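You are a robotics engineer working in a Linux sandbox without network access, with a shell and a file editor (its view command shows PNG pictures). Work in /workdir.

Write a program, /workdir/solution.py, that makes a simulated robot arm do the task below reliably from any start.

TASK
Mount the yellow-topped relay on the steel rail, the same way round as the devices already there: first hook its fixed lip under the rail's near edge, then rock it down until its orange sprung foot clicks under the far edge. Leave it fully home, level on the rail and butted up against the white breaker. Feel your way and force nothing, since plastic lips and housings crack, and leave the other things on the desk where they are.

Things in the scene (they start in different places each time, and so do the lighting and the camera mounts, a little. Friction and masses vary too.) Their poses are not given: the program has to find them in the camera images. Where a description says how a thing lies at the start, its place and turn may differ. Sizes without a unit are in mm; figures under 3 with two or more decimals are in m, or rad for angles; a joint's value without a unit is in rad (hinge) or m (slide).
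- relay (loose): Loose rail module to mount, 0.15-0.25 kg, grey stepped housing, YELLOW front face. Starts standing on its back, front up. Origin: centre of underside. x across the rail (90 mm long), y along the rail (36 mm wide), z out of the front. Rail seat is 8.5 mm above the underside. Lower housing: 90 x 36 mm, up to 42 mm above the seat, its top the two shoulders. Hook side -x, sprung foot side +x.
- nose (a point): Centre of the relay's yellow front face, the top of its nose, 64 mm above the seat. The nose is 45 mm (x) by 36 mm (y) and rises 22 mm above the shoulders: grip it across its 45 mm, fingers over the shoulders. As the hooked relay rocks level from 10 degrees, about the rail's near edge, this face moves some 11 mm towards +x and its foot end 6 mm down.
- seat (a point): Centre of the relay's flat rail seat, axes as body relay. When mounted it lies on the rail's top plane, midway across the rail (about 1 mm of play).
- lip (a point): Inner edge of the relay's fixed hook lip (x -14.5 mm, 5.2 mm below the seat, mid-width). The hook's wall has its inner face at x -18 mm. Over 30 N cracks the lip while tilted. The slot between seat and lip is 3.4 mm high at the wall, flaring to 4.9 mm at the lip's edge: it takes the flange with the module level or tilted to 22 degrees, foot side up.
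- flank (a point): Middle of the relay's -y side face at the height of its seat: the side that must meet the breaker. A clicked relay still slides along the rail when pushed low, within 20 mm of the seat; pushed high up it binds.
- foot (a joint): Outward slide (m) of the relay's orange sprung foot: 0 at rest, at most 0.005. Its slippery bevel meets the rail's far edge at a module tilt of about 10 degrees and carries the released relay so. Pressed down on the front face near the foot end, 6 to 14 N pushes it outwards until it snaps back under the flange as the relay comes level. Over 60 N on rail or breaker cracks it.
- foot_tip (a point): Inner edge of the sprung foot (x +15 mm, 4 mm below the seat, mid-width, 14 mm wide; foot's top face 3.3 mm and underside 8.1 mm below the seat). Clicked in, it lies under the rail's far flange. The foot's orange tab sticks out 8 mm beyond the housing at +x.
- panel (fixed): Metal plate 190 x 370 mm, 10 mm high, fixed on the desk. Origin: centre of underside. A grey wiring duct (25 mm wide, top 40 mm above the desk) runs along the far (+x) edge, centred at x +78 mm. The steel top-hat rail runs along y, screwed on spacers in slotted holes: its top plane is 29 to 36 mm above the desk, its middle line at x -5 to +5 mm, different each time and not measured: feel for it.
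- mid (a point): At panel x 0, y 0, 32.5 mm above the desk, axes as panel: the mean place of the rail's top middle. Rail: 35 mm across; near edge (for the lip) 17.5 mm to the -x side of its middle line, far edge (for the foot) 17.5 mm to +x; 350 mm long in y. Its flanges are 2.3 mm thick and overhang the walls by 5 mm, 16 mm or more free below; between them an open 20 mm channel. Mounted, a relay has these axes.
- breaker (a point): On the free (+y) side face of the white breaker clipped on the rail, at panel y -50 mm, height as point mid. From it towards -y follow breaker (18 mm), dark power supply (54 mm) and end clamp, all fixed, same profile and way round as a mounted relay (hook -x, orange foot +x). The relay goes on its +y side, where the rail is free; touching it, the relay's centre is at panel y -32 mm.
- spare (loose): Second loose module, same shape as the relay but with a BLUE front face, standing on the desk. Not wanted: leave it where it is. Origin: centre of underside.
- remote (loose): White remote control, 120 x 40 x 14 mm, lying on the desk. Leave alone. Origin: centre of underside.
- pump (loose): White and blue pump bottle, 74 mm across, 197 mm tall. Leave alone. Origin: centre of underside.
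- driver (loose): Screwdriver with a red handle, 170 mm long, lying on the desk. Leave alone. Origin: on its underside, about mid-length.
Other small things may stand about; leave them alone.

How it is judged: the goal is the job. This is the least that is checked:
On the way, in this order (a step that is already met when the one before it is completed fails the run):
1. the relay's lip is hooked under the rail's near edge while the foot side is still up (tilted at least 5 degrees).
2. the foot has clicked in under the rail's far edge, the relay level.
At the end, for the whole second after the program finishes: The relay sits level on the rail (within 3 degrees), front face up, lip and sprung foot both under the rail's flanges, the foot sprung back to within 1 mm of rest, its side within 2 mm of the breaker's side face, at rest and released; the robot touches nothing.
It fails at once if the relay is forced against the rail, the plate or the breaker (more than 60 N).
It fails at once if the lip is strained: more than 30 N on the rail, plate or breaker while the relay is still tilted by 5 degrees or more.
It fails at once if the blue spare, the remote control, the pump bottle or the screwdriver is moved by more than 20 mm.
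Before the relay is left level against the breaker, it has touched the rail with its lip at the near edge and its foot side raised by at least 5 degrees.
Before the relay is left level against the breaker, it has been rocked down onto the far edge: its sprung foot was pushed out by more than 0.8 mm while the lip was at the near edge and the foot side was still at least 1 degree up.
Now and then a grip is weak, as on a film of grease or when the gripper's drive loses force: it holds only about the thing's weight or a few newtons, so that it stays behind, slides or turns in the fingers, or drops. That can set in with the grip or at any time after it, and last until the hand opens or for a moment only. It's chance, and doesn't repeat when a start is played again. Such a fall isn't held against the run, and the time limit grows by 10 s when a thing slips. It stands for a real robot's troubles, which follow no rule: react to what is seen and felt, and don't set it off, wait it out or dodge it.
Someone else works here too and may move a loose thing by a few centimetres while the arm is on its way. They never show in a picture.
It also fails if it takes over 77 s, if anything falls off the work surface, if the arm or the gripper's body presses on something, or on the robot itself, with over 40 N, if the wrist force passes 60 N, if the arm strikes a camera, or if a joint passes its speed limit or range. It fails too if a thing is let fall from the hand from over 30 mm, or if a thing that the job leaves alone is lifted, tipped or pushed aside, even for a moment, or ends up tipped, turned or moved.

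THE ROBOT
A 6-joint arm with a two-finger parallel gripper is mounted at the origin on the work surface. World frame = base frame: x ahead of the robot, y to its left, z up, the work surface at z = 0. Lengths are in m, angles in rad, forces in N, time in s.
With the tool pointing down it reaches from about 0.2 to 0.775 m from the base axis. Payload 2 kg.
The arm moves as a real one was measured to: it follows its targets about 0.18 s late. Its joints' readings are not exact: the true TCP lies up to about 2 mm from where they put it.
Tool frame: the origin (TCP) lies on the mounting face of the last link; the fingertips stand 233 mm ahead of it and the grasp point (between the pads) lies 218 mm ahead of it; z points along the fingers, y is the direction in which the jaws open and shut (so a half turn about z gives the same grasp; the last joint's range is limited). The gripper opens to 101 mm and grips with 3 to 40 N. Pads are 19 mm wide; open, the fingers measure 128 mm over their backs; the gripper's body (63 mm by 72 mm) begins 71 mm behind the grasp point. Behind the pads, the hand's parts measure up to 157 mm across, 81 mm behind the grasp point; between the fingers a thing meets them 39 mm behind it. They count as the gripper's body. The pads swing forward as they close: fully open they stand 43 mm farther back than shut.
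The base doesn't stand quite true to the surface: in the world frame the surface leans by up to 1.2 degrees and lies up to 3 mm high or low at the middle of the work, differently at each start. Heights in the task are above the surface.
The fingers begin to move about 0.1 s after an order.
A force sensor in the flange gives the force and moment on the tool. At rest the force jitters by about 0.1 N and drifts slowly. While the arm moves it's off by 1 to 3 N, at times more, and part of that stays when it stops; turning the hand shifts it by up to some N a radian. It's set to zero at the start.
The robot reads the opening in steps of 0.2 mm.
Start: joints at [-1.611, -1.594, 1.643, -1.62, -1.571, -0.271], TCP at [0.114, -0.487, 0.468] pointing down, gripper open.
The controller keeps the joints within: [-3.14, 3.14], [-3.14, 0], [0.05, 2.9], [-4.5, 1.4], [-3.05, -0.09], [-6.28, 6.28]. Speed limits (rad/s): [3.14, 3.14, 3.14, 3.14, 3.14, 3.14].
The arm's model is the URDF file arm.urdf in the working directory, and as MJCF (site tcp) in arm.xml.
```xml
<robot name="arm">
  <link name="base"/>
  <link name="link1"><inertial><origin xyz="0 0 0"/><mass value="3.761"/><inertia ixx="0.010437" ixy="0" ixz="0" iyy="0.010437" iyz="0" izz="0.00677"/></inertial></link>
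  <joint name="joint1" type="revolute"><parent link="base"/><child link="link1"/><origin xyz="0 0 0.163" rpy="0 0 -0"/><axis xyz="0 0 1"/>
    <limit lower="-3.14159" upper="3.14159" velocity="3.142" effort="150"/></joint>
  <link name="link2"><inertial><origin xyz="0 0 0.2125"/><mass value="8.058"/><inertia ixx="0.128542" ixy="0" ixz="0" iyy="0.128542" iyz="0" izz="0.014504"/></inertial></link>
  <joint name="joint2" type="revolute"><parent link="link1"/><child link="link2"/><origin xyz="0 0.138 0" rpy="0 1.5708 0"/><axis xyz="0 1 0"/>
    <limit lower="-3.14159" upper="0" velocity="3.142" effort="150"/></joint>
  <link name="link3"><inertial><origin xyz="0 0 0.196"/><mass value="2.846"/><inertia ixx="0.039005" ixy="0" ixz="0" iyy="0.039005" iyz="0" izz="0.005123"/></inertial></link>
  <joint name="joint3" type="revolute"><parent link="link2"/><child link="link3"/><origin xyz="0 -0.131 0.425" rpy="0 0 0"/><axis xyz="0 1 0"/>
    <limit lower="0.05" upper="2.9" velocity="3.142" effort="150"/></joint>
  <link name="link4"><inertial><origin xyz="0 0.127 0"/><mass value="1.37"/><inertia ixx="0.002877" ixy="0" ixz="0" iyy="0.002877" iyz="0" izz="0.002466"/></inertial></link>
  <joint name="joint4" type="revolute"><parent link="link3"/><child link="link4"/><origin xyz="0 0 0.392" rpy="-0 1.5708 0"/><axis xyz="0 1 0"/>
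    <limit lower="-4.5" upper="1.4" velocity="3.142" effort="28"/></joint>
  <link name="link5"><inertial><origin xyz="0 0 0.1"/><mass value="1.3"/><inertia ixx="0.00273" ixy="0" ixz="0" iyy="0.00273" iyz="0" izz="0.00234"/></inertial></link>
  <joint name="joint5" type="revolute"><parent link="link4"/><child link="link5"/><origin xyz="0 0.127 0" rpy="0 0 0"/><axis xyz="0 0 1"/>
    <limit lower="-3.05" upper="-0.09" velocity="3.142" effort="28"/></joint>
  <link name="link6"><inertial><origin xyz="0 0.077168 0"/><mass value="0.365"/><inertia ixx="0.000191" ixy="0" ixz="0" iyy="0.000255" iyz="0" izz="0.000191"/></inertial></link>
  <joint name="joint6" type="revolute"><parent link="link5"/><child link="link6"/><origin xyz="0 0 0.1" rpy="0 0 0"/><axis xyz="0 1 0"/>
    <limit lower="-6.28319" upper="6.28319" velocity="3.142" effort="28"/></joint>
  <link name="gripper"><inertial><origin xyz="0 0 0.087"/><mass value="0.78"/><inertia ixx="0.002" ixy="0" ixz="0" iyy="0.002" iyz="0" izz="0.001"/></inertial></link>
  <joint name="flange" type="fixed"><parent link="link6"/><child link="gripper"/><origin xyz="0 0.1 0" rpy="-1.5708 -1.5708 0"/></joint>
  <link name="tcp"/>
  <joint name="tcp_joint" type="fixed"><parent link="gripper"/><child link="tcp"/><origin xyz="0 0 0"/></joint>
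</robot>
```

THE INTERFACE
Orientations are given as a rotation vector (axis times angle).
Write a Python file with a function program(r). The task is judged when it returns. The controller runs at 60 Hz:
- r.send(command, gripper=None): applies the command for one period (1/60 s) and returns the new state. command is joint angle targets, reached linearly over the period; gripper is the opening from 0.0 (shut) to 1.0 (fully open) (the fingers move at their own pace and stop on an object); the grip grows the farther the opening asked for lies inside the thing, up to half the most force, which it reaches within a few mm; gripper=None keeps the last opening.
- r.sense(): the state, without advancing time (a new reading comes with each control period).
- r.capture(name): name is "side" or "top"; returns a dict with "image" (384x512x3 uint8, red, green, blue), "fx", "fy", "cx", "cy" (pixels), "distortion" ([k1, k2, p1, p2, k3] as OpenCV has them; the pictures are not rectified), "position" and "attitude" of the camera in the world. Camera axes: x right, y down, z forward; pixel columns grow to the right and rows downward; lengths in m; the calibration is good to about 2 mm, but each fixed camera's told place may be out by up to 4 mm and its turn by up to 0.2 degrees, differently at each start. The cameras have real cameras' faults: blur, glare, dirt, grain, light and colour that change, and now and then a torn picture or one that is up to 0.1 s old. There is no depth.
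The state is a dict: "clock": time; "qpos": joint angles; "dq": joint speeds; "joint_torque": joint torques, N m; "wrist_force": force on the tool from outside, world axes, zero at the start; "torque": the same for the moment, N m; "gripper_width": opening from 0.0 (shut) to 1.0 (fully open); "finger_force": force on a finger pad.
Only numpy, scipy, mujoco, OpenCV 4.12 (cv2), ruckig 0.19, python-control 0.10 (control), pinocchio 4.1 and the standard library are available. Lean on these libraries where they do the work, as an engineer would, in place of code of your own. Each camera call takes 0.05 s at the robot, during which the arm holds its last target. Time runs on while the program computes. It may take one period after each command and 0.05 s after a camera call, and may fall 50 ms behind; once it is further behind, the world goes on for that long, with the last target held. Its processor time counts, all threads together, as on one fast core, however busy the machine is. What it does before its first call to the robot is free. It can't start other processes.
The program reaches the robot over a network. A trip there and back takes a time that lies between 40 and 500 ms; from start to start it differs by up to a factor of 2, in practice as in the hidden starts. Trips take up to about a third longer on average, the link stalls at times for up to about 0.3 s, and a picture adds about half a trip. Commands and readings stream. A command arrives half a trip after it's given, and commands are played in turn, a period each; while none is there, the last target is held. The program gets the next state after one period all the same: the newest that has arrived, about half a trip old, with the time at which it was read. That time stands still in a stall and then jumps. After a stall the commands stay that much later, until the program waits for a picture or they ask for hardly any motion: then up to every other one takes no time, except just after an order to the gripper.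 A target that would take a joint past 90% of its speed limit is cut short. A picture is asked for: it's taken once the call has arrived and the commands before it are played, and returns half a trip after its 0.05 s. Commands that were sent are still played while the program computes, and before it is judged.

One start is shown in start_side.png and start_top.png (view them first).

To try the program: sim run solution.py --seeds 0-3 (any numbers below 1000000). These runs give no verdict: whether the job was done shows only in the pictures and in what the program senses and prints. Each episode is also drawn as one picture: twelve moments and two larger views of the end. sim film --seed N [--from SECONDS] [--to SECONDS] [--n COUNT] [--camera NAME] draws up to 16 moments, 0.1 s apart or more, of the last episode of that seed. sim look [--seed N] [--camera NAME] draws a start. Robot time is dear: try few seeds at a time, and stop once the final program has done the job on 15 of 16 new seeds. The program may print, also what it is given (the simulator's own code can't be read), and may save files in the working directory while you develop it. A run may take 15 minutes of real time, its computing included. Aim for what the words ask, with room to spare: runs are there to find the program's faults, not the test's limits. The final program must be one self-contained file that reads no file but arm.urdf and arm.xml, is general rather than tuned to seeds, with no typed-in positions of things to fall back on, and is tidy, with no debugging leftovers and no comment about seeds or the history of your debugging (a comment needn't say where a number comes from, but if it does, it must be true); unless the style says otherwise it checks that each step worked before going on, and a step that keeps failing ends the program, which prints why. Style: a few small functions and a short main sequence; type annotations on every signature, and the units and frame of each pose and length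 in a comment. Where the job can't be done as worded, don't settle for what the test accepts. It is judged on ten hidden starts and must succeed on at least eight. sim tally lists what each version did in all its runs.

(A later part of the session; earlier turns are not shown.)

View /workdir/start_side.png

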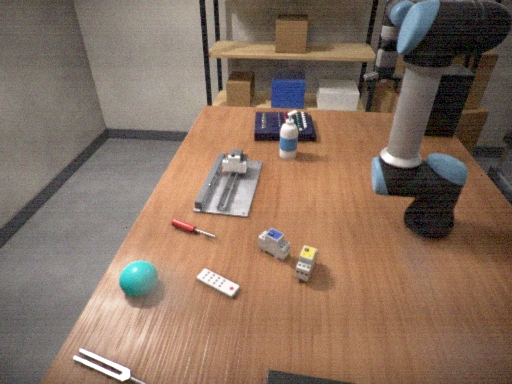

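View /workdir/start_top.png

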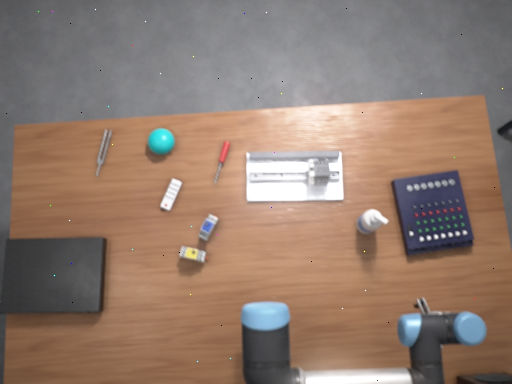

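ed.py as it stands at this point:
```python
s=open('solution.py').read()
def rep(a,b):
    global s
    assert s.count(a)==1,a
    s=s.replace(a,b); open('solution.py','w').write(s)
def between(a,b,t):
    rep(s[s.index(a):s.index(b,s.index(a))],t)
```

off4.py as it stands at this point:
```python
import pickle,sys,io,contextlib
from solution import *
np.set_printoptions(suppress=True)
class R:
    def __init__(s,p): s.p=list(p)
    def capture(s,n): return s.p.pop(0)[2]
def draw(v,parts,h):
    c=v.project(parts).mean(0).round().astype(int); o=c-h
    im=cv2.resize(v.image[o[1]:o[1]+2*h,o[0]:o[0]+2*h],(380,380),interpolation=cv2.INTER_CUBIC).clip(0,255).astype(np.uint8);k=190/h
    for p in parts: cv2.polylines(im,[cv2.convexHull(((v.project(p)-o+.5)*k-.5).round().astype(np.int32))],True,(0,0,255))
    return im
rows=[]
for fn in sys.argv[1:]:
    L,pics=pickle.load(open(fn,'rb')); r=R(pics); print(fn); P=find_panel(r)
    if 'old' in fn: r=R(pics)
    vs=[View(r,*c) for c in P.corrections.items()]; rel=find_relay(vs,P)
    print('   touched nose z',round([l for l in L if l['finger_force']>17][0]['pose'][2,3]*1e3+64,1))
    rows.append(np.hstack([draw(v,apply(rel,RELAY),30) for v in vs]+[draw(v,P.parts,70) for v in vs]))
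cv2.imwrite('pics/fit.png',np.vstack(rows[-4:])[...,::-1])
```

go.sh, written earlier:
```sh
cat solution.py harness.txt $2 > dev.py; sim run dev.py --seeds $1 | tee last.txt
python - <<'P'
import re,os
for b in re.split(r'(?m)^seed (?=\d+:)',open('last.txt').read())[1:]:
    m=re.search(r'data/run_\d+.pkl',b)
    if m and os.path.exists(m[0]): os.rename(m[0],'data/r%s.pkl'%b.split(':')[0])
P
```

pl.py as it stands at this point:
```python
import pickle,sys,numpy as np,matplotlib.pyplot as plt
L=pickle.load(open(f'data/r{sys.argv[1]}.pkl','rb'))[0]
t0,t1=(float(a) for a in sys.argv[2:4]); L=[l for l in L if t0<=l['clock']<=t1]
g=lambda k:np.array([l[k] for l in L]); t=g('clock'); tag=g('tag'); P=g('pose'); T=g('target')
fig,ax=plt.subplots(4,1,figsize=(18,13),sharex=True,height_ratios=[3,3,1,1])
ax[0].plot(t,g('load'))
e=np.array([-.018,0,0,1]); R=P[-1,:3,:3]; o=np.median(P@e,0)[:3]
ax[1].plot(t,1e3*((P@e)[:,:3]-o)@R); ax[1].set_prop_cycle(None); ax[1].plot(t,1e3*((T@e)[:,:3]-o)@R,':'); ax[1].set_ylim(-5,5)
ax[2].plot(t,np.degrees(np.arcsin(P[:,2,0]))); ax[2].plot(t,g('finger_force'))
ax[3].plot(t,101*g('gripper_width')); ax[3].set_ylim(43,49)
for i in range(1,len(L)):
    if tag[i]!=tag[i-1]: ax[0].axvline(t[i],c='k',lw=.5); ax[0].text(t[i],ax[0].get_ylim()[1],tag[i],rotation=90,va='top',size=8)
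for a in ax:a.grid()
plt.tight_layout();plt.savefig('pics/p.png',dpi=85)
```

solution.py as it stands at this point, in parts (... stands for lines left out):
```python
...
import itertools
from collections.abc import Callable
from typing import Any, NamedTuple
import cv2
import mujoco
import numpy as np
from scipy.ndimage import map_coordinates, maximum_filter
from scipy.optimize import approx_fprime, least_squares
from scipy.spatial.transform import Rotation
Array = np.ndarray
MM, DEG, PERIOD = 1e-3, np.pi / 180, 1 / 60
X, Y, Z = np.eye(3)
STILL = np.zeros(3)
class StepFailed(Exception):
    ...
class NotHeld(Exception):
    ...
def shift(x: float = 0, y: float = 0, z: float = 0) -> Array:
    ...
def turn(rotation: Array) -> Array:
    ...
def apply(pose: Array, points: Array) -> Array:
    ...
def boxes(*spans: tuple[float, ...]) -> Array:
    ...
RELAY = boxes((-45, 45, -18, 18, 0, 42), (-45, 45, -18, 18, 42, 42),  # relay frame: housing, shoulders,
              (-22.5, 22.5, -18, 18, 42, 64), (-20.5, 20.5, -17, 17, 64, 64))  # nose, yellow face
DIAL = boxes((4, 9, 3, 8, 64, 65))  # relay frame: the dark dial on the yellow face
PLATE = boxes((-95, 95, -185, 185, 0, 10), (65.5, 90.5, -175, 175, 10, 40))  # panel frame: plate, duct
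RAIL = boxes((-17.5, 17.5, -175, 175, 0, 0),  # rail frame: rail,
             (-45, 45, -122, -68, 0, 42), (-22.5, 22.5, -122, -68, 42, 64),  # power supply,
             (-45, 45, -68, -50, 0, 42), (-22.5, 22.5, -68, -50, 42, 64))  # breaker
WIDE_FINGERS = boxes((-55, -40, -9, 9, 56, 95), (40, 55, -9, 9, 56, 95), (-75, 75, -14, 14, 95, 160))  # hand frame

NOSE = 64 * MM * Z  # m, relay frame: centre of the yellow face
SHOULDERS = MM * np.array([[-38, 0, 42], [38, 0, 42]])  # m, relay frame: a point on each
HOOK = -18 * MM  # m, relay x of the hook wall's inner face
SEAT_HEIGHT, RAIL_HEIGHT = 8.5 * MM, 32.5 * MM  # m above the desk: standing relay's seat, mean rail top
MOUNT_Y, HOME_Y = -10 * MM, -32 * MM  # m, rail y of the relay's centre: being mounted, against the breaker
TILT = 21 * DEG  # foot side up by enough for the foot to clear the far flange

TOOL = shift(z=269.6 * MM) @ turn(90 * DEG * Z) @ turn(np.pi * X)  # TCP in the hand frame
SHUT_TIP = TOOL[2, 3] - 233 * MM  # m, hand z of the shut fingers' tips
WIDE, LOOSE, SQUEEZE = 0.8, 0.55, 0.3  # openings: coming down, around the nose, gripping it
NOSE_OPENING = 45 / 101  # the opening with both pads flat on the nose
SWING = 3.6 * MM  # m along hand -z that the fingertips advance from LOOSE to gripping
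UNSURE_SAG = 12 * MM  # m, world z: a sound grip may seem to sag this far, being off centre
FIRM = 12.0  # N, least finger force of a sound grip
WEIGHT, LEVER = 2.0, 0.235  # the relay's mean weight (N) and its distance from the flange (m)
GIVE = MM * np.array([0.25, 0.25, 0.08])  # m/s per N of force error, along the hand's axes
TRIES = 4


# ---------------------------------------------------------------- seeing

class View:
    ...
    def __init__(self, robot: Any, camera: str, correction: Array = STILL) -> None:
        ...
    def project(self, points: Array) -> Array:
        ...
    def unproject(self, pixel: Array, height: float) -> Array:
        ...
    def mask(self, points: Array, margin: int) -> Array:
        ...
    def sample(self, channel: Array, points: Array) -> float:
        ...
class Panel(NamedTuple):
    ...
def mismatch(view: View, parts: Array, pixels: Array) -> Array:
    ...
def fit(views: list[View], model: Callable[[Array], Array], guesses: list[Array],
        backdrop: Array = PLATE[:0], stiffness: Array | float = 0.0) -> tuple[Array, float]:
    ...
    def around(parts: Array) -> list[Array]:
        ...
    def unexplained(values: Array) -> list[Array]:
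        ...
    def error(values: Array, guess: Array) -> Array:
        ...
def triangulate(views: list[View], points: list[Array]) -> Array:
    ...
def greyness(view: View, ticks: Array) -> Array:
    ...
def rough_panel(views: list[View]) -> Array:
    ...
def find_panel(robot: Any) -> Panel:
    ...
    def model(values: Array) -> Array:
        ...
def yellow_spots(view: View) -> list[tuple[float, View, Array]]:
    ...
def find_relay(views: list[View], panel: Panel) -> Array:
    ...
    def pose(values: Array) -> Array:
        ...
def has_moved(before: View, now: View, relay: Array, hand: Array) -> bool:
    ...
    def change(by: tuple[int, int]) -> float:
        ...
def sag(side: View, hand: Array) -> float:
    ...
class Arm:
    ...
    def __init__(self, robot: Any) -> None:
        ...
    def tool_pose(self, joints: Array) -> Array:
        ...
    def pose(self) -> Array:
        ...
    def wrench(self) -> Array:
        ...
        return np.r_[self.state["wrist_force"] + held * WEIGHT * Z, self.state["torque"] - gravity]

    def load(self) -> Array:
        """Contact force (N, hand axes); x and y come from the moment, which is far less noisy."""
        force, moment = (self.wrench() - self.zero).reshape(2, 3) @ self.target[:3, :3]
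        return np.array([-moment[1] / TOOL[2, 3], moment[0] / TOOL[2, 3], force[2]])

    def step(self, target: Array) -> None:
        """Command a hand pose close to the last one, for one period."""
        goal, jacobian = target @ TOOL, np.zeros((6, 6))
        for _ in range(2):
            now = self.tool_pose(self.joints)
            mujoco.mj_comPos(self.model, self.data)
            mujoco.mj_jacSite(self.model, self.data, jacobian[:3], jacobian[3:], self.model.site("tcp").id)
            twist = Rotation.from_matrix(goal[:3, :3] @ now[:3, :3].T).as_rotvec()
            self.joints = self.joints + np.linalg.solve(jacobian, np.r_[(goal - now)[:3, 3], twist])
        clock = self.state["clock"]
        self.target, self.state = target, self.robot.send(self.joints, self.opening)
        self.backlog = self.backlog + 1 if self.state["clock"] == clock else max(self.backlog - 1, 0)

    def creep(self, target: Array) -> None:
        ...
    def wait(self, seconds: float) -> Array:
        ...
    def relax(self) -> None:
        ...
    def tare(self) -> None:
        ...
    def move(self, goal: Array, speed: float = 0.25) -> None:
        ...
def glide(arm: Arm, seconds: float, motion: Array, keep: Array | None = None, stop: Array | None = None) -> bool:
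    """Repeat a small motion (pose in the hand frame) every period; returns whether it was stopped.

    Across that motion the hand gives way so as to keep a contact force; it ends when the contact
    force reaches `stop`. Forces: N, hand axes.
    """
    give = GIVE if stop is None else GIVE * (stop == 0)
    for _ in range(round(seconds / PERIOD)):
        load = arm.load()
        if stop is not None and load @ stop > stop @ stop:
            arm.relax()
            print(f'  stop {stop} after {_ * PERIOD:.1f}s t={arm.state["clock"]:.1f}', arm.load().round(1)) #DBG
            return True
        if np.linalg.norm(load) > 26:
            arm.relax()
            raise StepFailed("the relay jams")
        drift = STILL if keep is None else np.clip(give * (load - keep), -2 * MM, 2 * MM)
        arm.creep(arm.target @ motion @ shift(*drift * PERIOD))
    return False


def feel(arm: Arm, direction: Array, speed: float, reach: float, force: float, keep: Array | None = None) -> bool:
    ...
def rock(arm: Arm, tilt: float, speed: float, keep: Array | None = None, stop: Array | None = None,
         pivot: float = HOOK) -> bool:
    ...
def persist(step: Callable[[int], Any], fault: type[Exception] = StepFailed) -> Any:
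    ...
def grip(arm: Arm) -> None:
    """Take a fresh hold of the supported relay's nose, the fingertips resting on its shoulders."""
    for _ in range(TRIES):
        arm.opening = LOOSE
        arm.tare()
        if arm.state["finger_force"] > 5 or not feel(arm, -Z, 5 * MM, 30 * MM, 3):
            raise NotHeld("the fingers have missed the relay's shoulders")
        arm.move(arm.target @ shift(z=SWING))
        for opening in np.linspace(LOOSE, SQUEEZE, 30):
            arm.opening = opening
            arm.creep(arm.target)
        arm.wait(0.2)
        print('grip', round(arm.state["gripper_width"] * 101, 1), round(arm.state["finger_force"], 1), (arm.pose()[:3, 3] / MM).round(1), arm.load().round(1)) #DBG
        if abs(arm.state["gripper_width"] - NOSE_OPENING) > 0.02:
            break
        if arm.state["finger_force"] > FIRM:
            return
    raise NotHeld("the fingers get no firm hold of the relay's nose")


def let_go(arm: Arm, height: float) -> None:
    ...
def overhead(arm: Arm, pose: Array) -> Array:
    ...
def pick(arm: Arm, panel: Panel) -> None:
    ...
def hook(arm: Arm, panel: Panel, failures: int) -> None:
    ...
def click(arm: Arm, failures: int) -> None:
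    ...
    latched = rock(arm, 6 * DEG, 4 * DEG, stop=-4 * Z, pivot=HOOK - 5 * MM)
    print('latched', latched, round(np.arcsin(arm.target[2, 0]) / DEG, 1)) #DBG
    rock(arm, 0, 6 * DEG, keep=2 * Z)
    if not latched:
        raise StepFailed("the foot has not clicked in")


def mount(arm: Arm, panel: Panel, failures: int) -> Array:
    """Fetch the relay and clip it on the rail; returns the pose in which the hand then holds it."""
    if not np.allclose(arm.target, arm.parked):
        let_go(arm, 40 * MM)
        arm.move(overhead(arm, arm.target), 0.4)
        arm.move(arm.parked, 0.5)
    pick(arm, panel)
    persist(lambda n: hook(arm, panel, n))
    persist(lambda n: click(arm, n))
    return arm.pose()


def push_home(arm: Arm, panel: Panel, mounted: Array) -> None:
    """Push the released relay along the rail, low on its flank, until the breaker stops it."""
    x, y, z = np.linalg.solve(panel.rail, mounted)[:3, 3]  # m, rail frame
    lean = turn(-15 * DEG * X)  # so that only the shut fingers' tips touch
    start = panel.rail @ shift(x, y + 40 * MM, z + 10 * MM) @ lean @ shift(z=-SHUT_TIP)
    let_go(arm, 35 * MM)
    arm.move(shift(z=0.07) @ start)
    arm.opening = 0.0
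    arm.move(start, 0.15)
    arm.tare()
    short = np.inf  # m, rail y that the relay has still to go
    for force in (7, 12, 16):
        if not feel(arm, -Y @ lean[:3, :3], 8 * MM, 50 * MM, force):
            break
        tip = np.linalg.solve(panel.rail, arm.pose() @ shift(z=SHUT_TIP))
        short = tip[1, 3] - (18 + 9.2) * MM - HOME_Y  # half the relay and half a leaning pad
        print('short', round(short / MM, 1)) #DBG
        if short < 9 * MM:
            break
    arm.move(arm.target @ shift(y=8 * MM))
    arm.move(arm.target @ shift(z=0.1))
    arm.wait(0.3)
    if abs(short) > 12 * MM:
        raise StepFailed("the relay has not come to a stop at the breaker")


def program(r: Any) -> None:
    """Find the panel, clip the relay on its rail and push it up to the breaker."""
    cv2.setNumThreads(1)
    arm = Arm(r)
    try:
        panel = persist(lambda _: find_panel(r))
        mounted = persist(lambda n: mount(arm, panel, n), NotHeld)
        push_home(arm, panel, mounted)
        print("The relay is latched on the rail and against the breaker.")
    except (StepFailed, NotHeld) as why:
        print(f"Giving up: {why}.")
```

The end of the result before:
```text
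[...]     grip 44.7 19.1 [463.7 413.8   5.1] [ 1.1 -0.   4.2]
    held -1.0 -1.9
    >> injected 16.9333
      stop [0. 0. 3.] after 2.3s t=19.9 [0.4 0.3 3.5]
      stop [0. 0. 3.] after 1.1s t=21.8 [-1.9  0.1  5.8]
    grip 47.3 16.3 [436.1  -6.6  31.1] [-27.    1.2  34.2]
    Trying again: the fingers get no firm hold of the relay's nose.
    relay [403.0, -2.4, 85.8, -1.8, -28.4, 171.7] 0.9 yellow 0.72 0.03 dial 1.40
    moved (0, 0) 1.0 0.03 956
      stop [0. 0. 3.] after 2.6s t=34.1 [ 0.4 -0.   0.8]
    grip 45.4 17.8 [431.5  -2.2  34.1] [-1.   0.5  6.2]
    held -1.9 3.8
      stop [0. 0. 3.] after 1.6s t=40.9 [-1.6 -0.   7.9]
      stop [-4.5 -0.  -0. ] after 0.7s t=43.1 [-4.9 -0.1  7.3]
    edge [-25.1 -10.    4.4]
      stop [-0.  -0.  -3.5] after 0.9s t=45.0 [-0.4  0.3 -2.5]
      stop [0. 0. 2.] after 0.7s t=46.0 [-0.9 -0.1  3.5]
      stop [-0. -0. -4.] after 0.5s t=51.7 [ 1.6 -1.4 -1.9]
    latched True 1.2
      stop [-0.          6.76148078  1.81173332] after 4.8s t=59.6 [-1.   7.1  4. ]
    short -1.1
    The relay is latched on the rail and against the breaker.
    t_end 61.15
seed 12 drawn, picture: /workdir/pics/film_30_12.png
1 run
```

```bash
cd /workdir; python - <<'E'
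from ed import *
between('def hook(','def mount(','''def land(arm: Arm, panel: Panel, beyond: float) -> float:
    """Lower the tilted relay's seat onto the near edge, its centre `beyond` it (m, hand x); returns its sag (m)."""
    touching = panel.rail @ shift(NEAR_EDGE, MOUNT_Y) @ turn(-TILT * Y) @ shift(x=beyond)
    arm.move(shift(z=0.085) @ touching)
    arm.wait(0.3)
    slip = sag(View(arm.robot, "side", panel.corrections["side"]), arm.target)
    arm.move(touching @ shift(z=11 * MM + slip), 0.12)
    arm.tare()
    if not feel(arm, -Z, 5 * MM, 27 * MM + slip, 3):
        raise StepFailed("the rail is not to be felt")
    return slip


def engage(arm: Arm) -> None:
    """Slide the seat over the rail's near edge until the hook's wall meets it."""
    for _ in range(4):
        if feel(arm, X, 6 * MM, 8.5 * MM, 4.5, keep=2.5 * Z):
            return
        if arm.load()[2] < 1.2:  # it had landed on its foot, which has now slid off the flange
            feel(arm, -Z, 4 * MM, 10 * MM, 3)
    raise StepFailed("the hook has not met the rail's near edge")


def lip_holds(arm: Arm) -> bool:
    """Tug gently at the tilted relay, set it down again, and tell whether the lip caught."""
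    caught = feel(arm, Z, 2.5 * MM, 4.5 * MM, 3.5, keep=-0.5 * X)
    feel(arm, -Z, 2.5 * MM, 6 * MM, 2)
    return caught


def back_out(arm: Arm) -> None:
    """Take the held relay off the rail the way it came."""
    rock(arm, TILT, 8 * DEG, keep=2 * Z)
    feel(arm, -X, 8 * MM, 8 * MM, 4, keep=2 * Z)
    if feel(arm, Z, 8 * MM, 8 * MM, 4):
        raise StepFailed("the relay is caught on the rail")


def hook(arm: Arm, panel: Panel, failures: int) -> None:
    """Hook the held relay's lip under the rail's near edge and check that it holds."""
    if failures:
        back_out(arm)
    slip = land(arm, panel, (2, -3, 7, 2)[failures] * MM)
    engage(arm)
    print('edge', (np.linalg.solve(panel.rail, arm.pose() @ shift(x=HOOK))[:3, 3] / MM).round(1)) #DBG
    rock(arm, RESTING_TILT, 8 * DEG, keep=2.5 * (Z - X))
    if slip > UNSURE_SAG or not arm.grips_firmly() or not lip_holds(arm):
        print("The hold is in doubt: gripping afresh.")
        grip(arm)
        engage(arm)
        if not lip_holds(arm):
            raise StepFailed("the lip is not under the flange")


def click(arm: Arm, failures: int) -> None:
    """Rock the hooked relay level and press it home, then check that its foot side can't be lifted."""
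    if failures:
        grip(arm)
    rock(arm, -failures * DEG, 4 * DEG, keep=10 * Z - 2 * X)
    glide(arm, 0.8 + 0.5 * failures, np.eye(4), keep=17 * Z - X)
    arm.relax()
    glide(arm, 0.3, np.eye(4), keep=STILL)
    latched = rock(arm, 6 * DEG, 4 * DEG, stop=-4 * Z, pivot=HOOK - 5 * MM) and arm.grips_firmly()
    print('latched', latched, round(np.arcsin(arm.target[2, 0]) / DEG, 1)) #DBG
    rock(arm, 0, 6 * DEG, keep=2 * Z)
    if not latched:
        raise StepFailed("the foot is not felt to hold")


''')
rep('TILT = 21 * DEG  # foot side up by enough for the foot to clear the far flange\n','''NEAR_EDGE = -17.5 * MM  # m, rail x
TILT = 21 * DEG  # rad, foot side up by enough for the foot to clear the far flange while sliding on
RESTING_TILT = 12 * DEG  # rad, the hooked relay's foot is just above the far edge, so it may be let go
''')
rep('''    def step(self''','''    def is_pried(self) -> bool:
        """Whether the gripped relay has turned and forced the fingers apart."""
        return self.opening == SQUEEZE and self.state["gripper_width"] > NOSE_OPENING + 0.02

    def grips_firmly(self) -> bool:
        """Whether both pads press flat and hard on the relay's nose."""
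        return self.state["finger_force"] > FIRM and abs(self.state["gripper_width"] - NOSE_OPENING) < 0.02

    def step(self''')
rep('if stop is not None and load @ stop > stop @ stop:','if stop is not None and (load @ stop > stop @ stop or arm.is_pried()):')
rep("reaches `stop`.","reaches `stop`, or pries a weak grip open before that.")
rep('''        if abs(arm.state["gripper_width"] - NOSE_OPENING) > 0.02:
            break
        if arm.state["finger_force"] > FIRM:
            return
''','''        if arm.grips_firmly():
            return
        if arm.is_pried():
            break
''')
rep('z + 10 * MM) @ lean','z + 7 * MM) @ lean')
E
(cat weak.txt; echo "WHEN=lambda l:l['tag']=='hook/land/feel/relax/wait'
G=.44;FRAMES=5000") > inj.txt; sh go.sh 12 inj.txt| grep -v -e data/ -e panel; python pl.py 12 17 45
cat > inj.txt <<'E'
_rock=rock; _n=[0]
def rock(arm,tilt,speed,keep=None,stop=None,pivot=HOOK):
    if _n[0]==0 and tilt==0: tilt=4.5*DEG; _n[0]=1; keep=3*Z-X
    elif _n[0]==1 and tilt==0: tilt=4.5*DEG; _n[0]=2
    return _rock(arm,tilt,speed,keep,stop,pivot)
_gl=glide
def glide(arm,seconds,motion,keep=None,stop=None):
    if _n[0]==1 and keep is not None and keep[2]>15: keep=3*Z
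    return _gl(arm,seconds,motion,keep,stop)
E
sh go.sh 16 inj.txt| grep -v -e data/
```

View /workdir/pics/p.png

```text
seed 12: ran (46.83 s, 0.29 s of it while the program computed)
  peaks (forces smoothed over 0.04 s; joint_speed as a share of its limit): {'wrist_N': 16.9, 'joint_speed': 0.6}
  printed:
    relay [461.4, 413.3, 69.8, -2.8, -0.9, 101.5] 0.88 yellow 0.74 0.04 dial 1.38
    moved (0, 0) 1.0 0.01 634
      stop [0. 0. 3.] after 4.3s t=11.2 [ 1.1 -1.1  3.1]
    grip 44.7 19.1 [463.7 413.8   5.1] [ 1.1 -0.   4.2]
    held -1.0 -1.9
    >> injected 19.9833
      stop [0. 0. 3.] after 2.5s t=20.2 [ 0.1 -0.4  5.6]
      stop [-4.5 -0.  -0. ] after 0.9s t=22.7 [-2.9  0.1  4.9]
    edge [-21.  -10.1  -2.3]
    The hold is in doubt: gripping afresh.
      stop [0. 0. 3.] after 1.1s t=25.7 [-1.4  0.2  5.9]
    grip 44.7 18.7 [450.   -8.7  33.7] [-0.7  0.2  4.7]
      stop [-4.5 -0.  -0. ] after 0.3s t=27.2 [-5.5  0.   7.5]
      stop [-0.  -0.  -3.5] after 1.1s t=28.6 [-1.3  0.1 -0.9]
      stop [0. 0. 2.] after 0.7s t=29.5 [ 1.5 -0.   1.3]
      stop [-0. -0. -4.] after 0.8s t=35.3 [-0.9  0.2 -1.5]
    latched True 2.4
      stop [-0.          6.76148078  1.81173332] after 4.8s t=43.6 [-1.2  7.5  3.9]
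    short -1.2
    The relay is latched on the rail and against the breaker.
    t_end 45.1333
seed 12 drawn, picture: /workdir/pics/film_31_12.png
1 run
seed 16: ran (57.15 s, 0.45 s of it while the program computed)
  peaks (forces smoothed over 0.04 s; joint_speed as a share of its limit): {'wrist_N': 21.29, 'joint_speed': 0.67}; upsets: ['relay was moved 20 mm at 4.0 s']
  printed:
    panel [ 0.479   0.0024 -0.0675  0.0011] [ 0.4829  0.0012 -0.0571  0.0028] 0.96 0.8
    relay [500.9, 380.9, 72.4, -2.9, -0.2, 132.0] 0.93 yellow 0.50 0.03 dial 0.77
    moved (-2, -8) 0.09 1.26 1145
    Trying again: the relay has been moved.
    relay [520.7, 376.8, 72.1, -2.5, 0.3, 131.6] 0.93 yellow 0.55 0.02 dial 0.74
    moved (0, 0) 1.0 0.01 1109
      stop [0. 0. 3.] after 3.4s t=20.3 [-0.1  0.9  3. ]
    grip 44.6 20.5 [519.3 375.6   9.2] [ 0.8 -0.   4. ]
    held -2.8 -5.1
      stop [0. 0. 3.] after 1.9s t=28.5 [ 0.1 -0.4  4.8]
      stop [-4.5 -0.  -0. ] after 0.3s t=31.9 [-4.5 -0.2  5.9]
    edge [-17.4 -10.2   2.7]
      stop [-0.  -0.  -3.5] after 0.7s t=33.9 [-0.6 -0.4 -1.6]
      stop [0. 0. 2.] after 0.5s t=34.5 [-0.3  0.2  2.9]
    latched False 6.0
    Trying again: the foot is not felt to hold.
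      stop [0. 0. 3.] after 1.2s t=40.9 [-1.4  0.6  2.8]
    grip 45.0 17.6 [483.1  -8.2  36.4] [0.6 0.3 7.3]
      stop [-0. -0. -4.] after 0.9s t=46.8 [-0.4  0.1 -0.6]
    latched True 1.9
      stop [-0.          6.76148078  1.81173332] after 3.8s t=54.0 [-1.3  7.8  4.5]
    short 7.3
    The relay is latched on the rail and against the breaker.
    t_end 55.475
seed 16 drawn, picture: /workdir/pics/film_32_16.png
1 run
```

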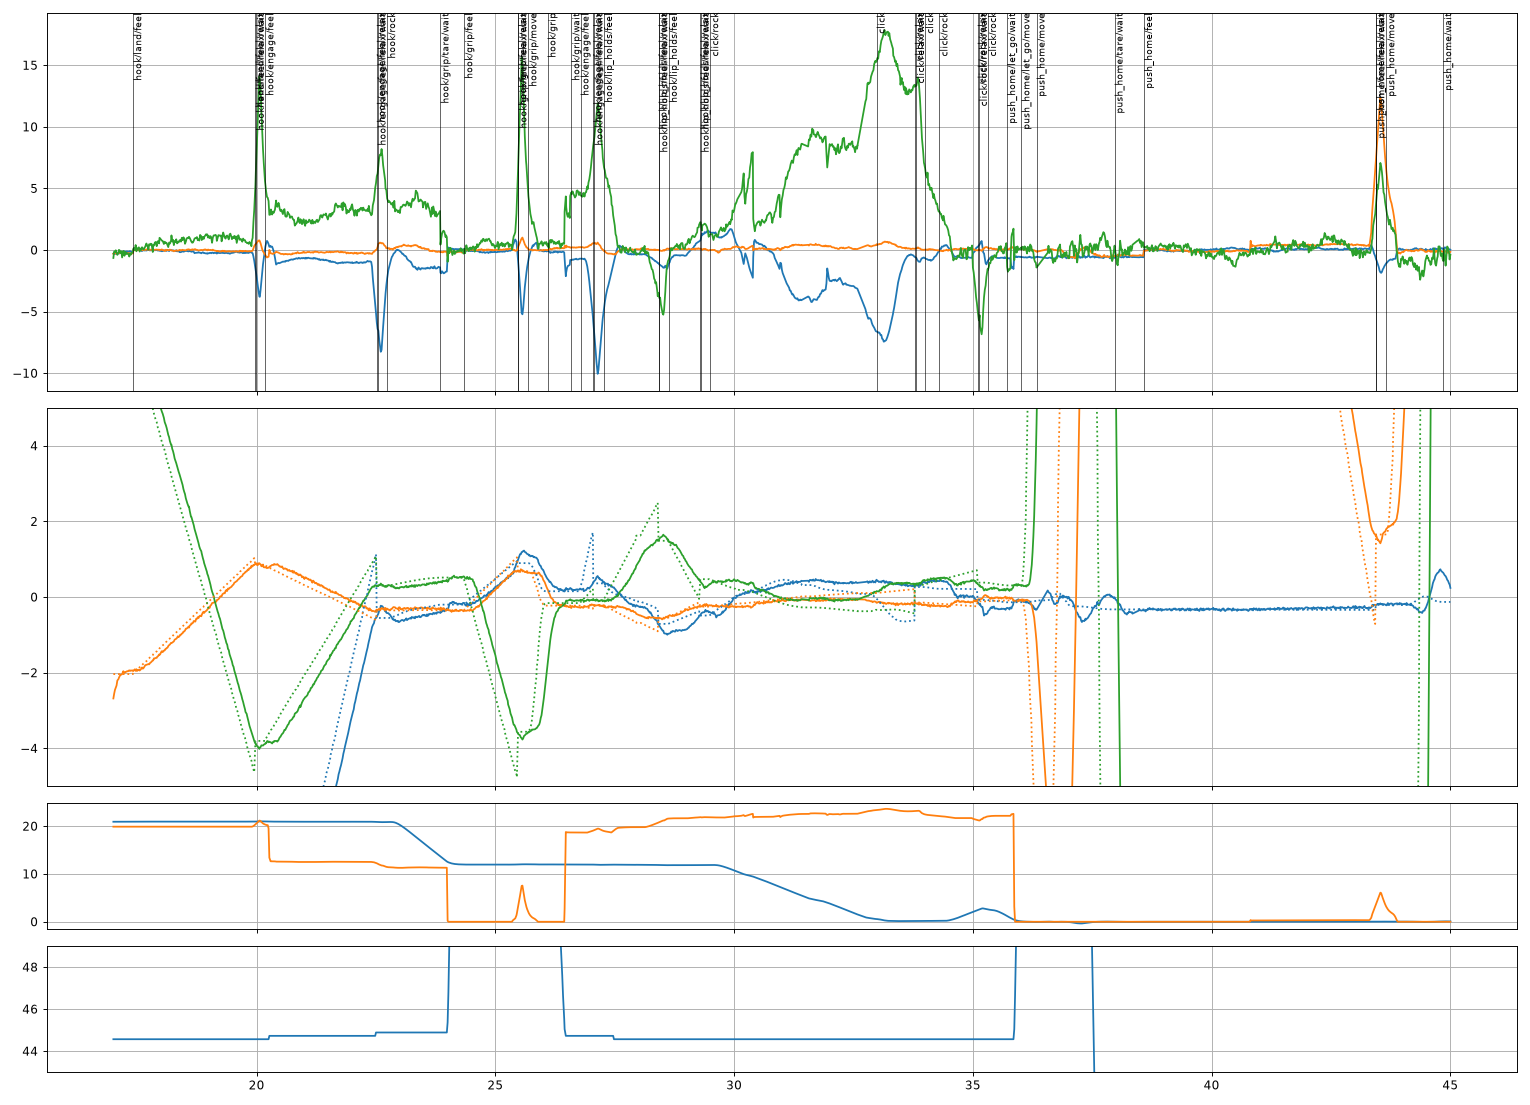

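```bash
cd /workdir; python - <<'E'
from ed import *
rep('3.5, keep=-0.5 * X)','3.5, keep=-X)')
rep('feel(arm, -Z, 2.5 * MM, 6 * MM, 2)','feel(arm, -Z, 2.5 * MM, 6 * MM, 2, keep=-2.5 * X)')
rep('-10 * MM, -32 * MM','-7 * MM, -32 * MM')
rep('y + 40 * MM','y + 43 * MM')
rep('8 * MM, 50 * MM','8 * MM, 60 * MM')
rep('-Z, 5 * MM, 27 * MM','-Z, 3.5 * MM, 27 * MM')
rep('X, 6 * MM, 8.5','X, 5 * MM, 8.5')
rep('-Z, 5 * MM, 30 * MM','-Z, 4.5 * MM, 30 * MM')
rep('feel(arm, -Z, 4 * MM, 10 * MM, 3)','feel(arm, -Z, 3.5 * MM, 10 * MM, 3)')
rep('''    feel(arm, -X, 8 * MM, 8 * MM, 4, keep=2 * Z)
    if feel(arm, Z, 8 * MM, 8 * MM, 4):''','''    feel(arm, -X, 6 * MM, 8 * MM, 4, keep=2 * Z)
    if feel(arm, Z, 4 * MM, 6 * MM, 4):''')
rep('def mount(arm: Arm, panel: Panel, failures: int)','def mount(arm: Arm, panel: Panel)')
rep('lambda n: mount(arm, panel, n)','lambda _: mount(arm, panel)')
rep('norm(load) > 26','norm(load) > JAM')
rep('WEIGHT, LEVER =','JAM = 26.0  # N, contact force at which any feeling motion is broken off\nWEIGHT, LEVER =')
rep('''mounted: Array) -> None:
    """Push the released relay along the rail, low on its flank, until the breaker stops it."""''','''mounted: Array) -> float:
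    """Let go and push the relay along the rail, low on its flank, until the breaker stops it.

    Returns how far (m, rail y) that stop lies from where the cameras put it.
    """''')
rep('''at the breaker")
''','''at the breaker")
    return short
''')
rep('''        push_home(arm, panel, mounted)
        print("The relay is latched on the rail and against the breaker.")''','''        offset = push_home(arm, panel, mounted)
        print(f"Lip and foot hold; the breaker stopped the relay {offset / MM:+.1f} mm from the cameras' estimate.")''')
E
cp solution.py old/v2_dbg.py; sed -i '/#DBG/d' solution.py; awk 'length>120' solution.py; python -m pyflakes solution.py; sim run solution.py --seeds 100-105
```

```text
    return Panel(rail, apply(rail, np.vstack([PLATE - RAIL_HEIGHT * Z, RAIL])), dict(zip(("top", "side"), place - seen)))
seed 100: ran (44.13 s, 0.31 s of it while the program computed)
  peaks (forces smoothed over 0.04 s; joint_speed as a share of its limit): {'wrist_N': 12.63, 'joint_speed': 0.57}
  printed:
    Lip and foot hold; the breaker stopped the relay +3.3 mm from the cameras' estimate.
seed 101: ran (52.34 s, 0.33 s of it while the program computed)
  peaks (forces smoothed over 0.04 s; joint_speed as a share of its limit): {'wrist_N': 16.65, 'joint_speed': 0.66}
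  printed:
    Lip and foot hold; the breaker stopped the relay +2.1 mm from the cameras' estimate.
seed 102: ran (56.01 s, 0.42 s of it while the program computed)
  peaks (forces smoothed over 0.04 s; joint_speed as a share of its limit): {'wrist_N': 17.06, 'joint_speed': 0.51}; upsets: ['relay was moved 26 mm at 3.9 s']
  printed:
    Trying again: the relay has been moved.
    Lip and foot hold; the breaker stopped the relay -1.6 mm from the cameras' estimate.
seed 103: ran (68.7 s, 0.46 s of it while the program computed)
  peaks (forces smoothed over 0.04 s; joint_speed as a share of its limit): {'wrist_N': 17.85, 'joint_speed': 0.62}; upsets: ['relay was moved 18 mm at 3.5 s']
  printed:
    Trying again: the relay has been moved.
    The hold is in doubt: gripping afresh.
    Lip and foot hold; the breaker stopped the relay -9.1 mm from the cameras' estimate.
seed 104: ran (64.8 s, 0.53 s of it while the program computed)
  peaks (forces smoothed over 0.04 s; joint_speed as a share of its limit): {'wrist_N': 2.02, 'joint_speed': 0.65}
  printed:
    Trying again: the fingers have missed the relay's shoulders.
    Trying again: the fingers have missed the relay's shoulders.
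    Trying again: the fingers have missed the relay's shoulders.
    Giving up: the fingers have missed the relay's shoulders.
seed 105: ran (55.6 s, 0.42 s of it while the program computed)
  peaks (forces smoothed over 0.04 s; joint_speed as a share of its limit): {'wrist_N': 11.4, 'joint_speed': 0.52}; upsets: ['relay was moved 29 mm at 4.8 s']
  printed:
    Trying again: the relay has been moved.
    Lip and foot hold; the breaker stopped the relay -4.5 mm from the cameras' estimate.
seed 100 drawn, picture: /workdir/pics/film_38_100.png
seed 101 drawn, picture: /workdir/pics/film_38_101.png
seed 102 drawn, picture: /workdir/pics/film_38_102.png
seed 103 drawn, picture: /workdir/pics/film_38_103.png
seed 104 drawn, picture: /workdir/pics/film_38_104.png
seed 105 drawn, picture: /workdir/pics/film_38_105.png
6 run
```

View /workdir/pics/film_38_104.png

```bash
cd /workdir; cp old/v2_dbg.py solution.py; echo "
def mount(arm,panel):
    find_relay([View(arm.robot,*c) for c in panel.corrections.items()],panel); raise StepFailed('look only')" > inj.txt; sh go.sh 104 inj.txt; sh go.sh 103; sed -i "/touched nose/d" off4.py; python off4.py data/r10[34].pkl >/dev/null; cat > tm.py <<'E'
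import pickle,sys,itertools,numpy as np
L=pickle.load(open(f'data/r{sys.argv[1]}.pkl','rb'))[0]
print([(k,round(len(list(g))/60,1)) for k,g in itertools.groupby(L,lambda l:l['tag'].replace('/wait','').replace('/relax',''))])
print('stale',np.mean(np.diff([l['clock'] for l in L])==0))
E
python tm.py 103
```

View /workdir/pics/fit.png

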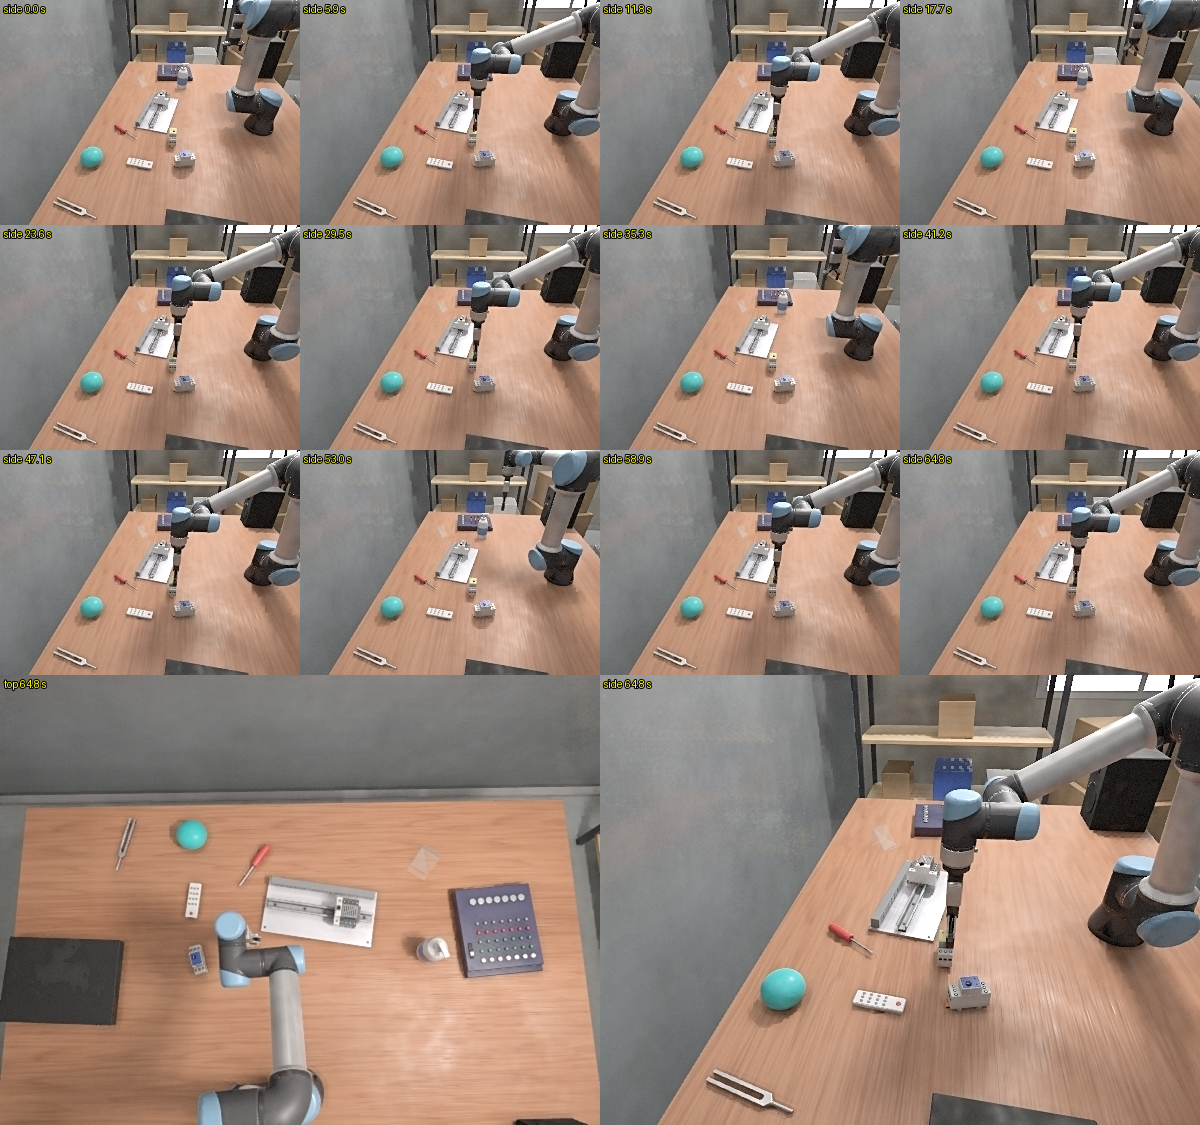

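```text
seed 104: ran (3.36 s, 0.24 s of it while the program computed)
  peaks (forces smoothed over 0.04 s; joint_speed as a share of its limit): {'wrist_N': 0.03, 'joint_speed': 0.0}
  printed:
    panel [ 0.571  -0.0737 -0.1655  0.0014] [ 5.720e-01 -8.790e-02 -1.626e-01  2.000e-04] 0.97 0.54
    relay [474.4, 168.8, 98.4, 0.3, 1.4, 90.6] 0.94 yellow 0.45 0.01 dial 0.83
    Giving up: look only.
    t_end 1.6667
    data/run_256078.pkl
1 run
seed 103: ran (60.25 s, 0.45 s of it while the program computed)
  peaks (forces smoothed over 0.04 s; joint_speed as a share of its limit): {'wrist_N': 15.16, 'joint_speed': 0.62}; upsets: ['relay was moved 18 mm at 3.5 s']
  printed:
    panel [ 0.482  -0.2001  0.157   0.0062] [ 0.4823 -0.2118  0.1602 -0.0145] 0.96 0.77
    relay [398.4, 222.2, 69.4, 4.2, 6.3, 58.7] 0.84 yellow 0.61 0.01 dial 0.92
    moved (-4, 0) 0.06 0.73 828
    Trying again: the relay has been moved.
    relay [398.2, 204.1, 69.7, 4.5, 6.6, 58.9] 0.83 yellow 0.61 0.01 dial 0.92
    moved (0, 0) 1.0 0.01 807
      stop [0. 0. 3.] after 4.7s t=20.0 [0.6 0.7 2.7]
    grip 44.7 18.8 [396.8 205.2   5.3] [-0.2 -0.   3.3]
    held 5.9 4.5
      stop [0. 0. 3.] after 7.2s t=33.7 [0.  0.2 4.3]
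      stop [-4.5 -0.  -0. ] after 0.0s t=37.4 [-4.3  0.3  4.3]
    edge [-14.6  -7.2  -8.5]
      stop [-0.  -0.  -3.5] after 1.0s t=39.8 [-1.5  0.2 -1.5]
      stop [0. 0. 2.] after 0.8s t=40.8 [-0.6  0.2  2.7]
      stop [-0. -0. -4.] after 0.8s t=46.6 [ 0.3 -1.  -0.7]
    latched True 2.4
      stop [-0.          6.76148078  1.81173332] after 6.5s t=57.1 [-2.2  6.4  6.3]
    short -9.0
    Lip and foot hold; the breaker stopped the relay -9.0 mm from the cameras' estimate.
    t_end 58.5833
    data/run_210449.pkl
seed 103 drawn, picture: /workdir/pics/film_40_103.png
1 run
[('pick/move', 3.0), ('pick', 0.2), ('let_go', 0.7), ('let_go/move', 0.6), ('move', 2.7), ('pick/move', 3.1), ('pick', 0.2), ('pick/move', 0.4), ('pick/grip/tare', 0.6), ('pick/grip/feel', 5.3), ('pick/grip/move', 0.4), ('pick/grip', 0.7), ('pick/move', 0.8), ('pick', 0.1), ('hook/land/move', 2.1), ('hook/land', 0.3), ('hook/land/move', 1.0), ('hook/land/tare', 0.5), ('hook/land/feel', 7.4), ('hook/engage/feel', 3.7), ('hook/rock', 1.1), ('hook/lip_holds/feel', 2.3), ('click/rock', 3.4), ('click', 1.3), ('click/rock', 1.4), ('push_home/let_go', 0.7), ('push_home/let_go/move', 0.5), ('push_home/move', 1.4), ('push_home/tare', 0.8), ('push_home/feel', 6.8), ('push_home/move', 1.2), ('push_home', 0.3)]
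stale 0.024582701062215478
```

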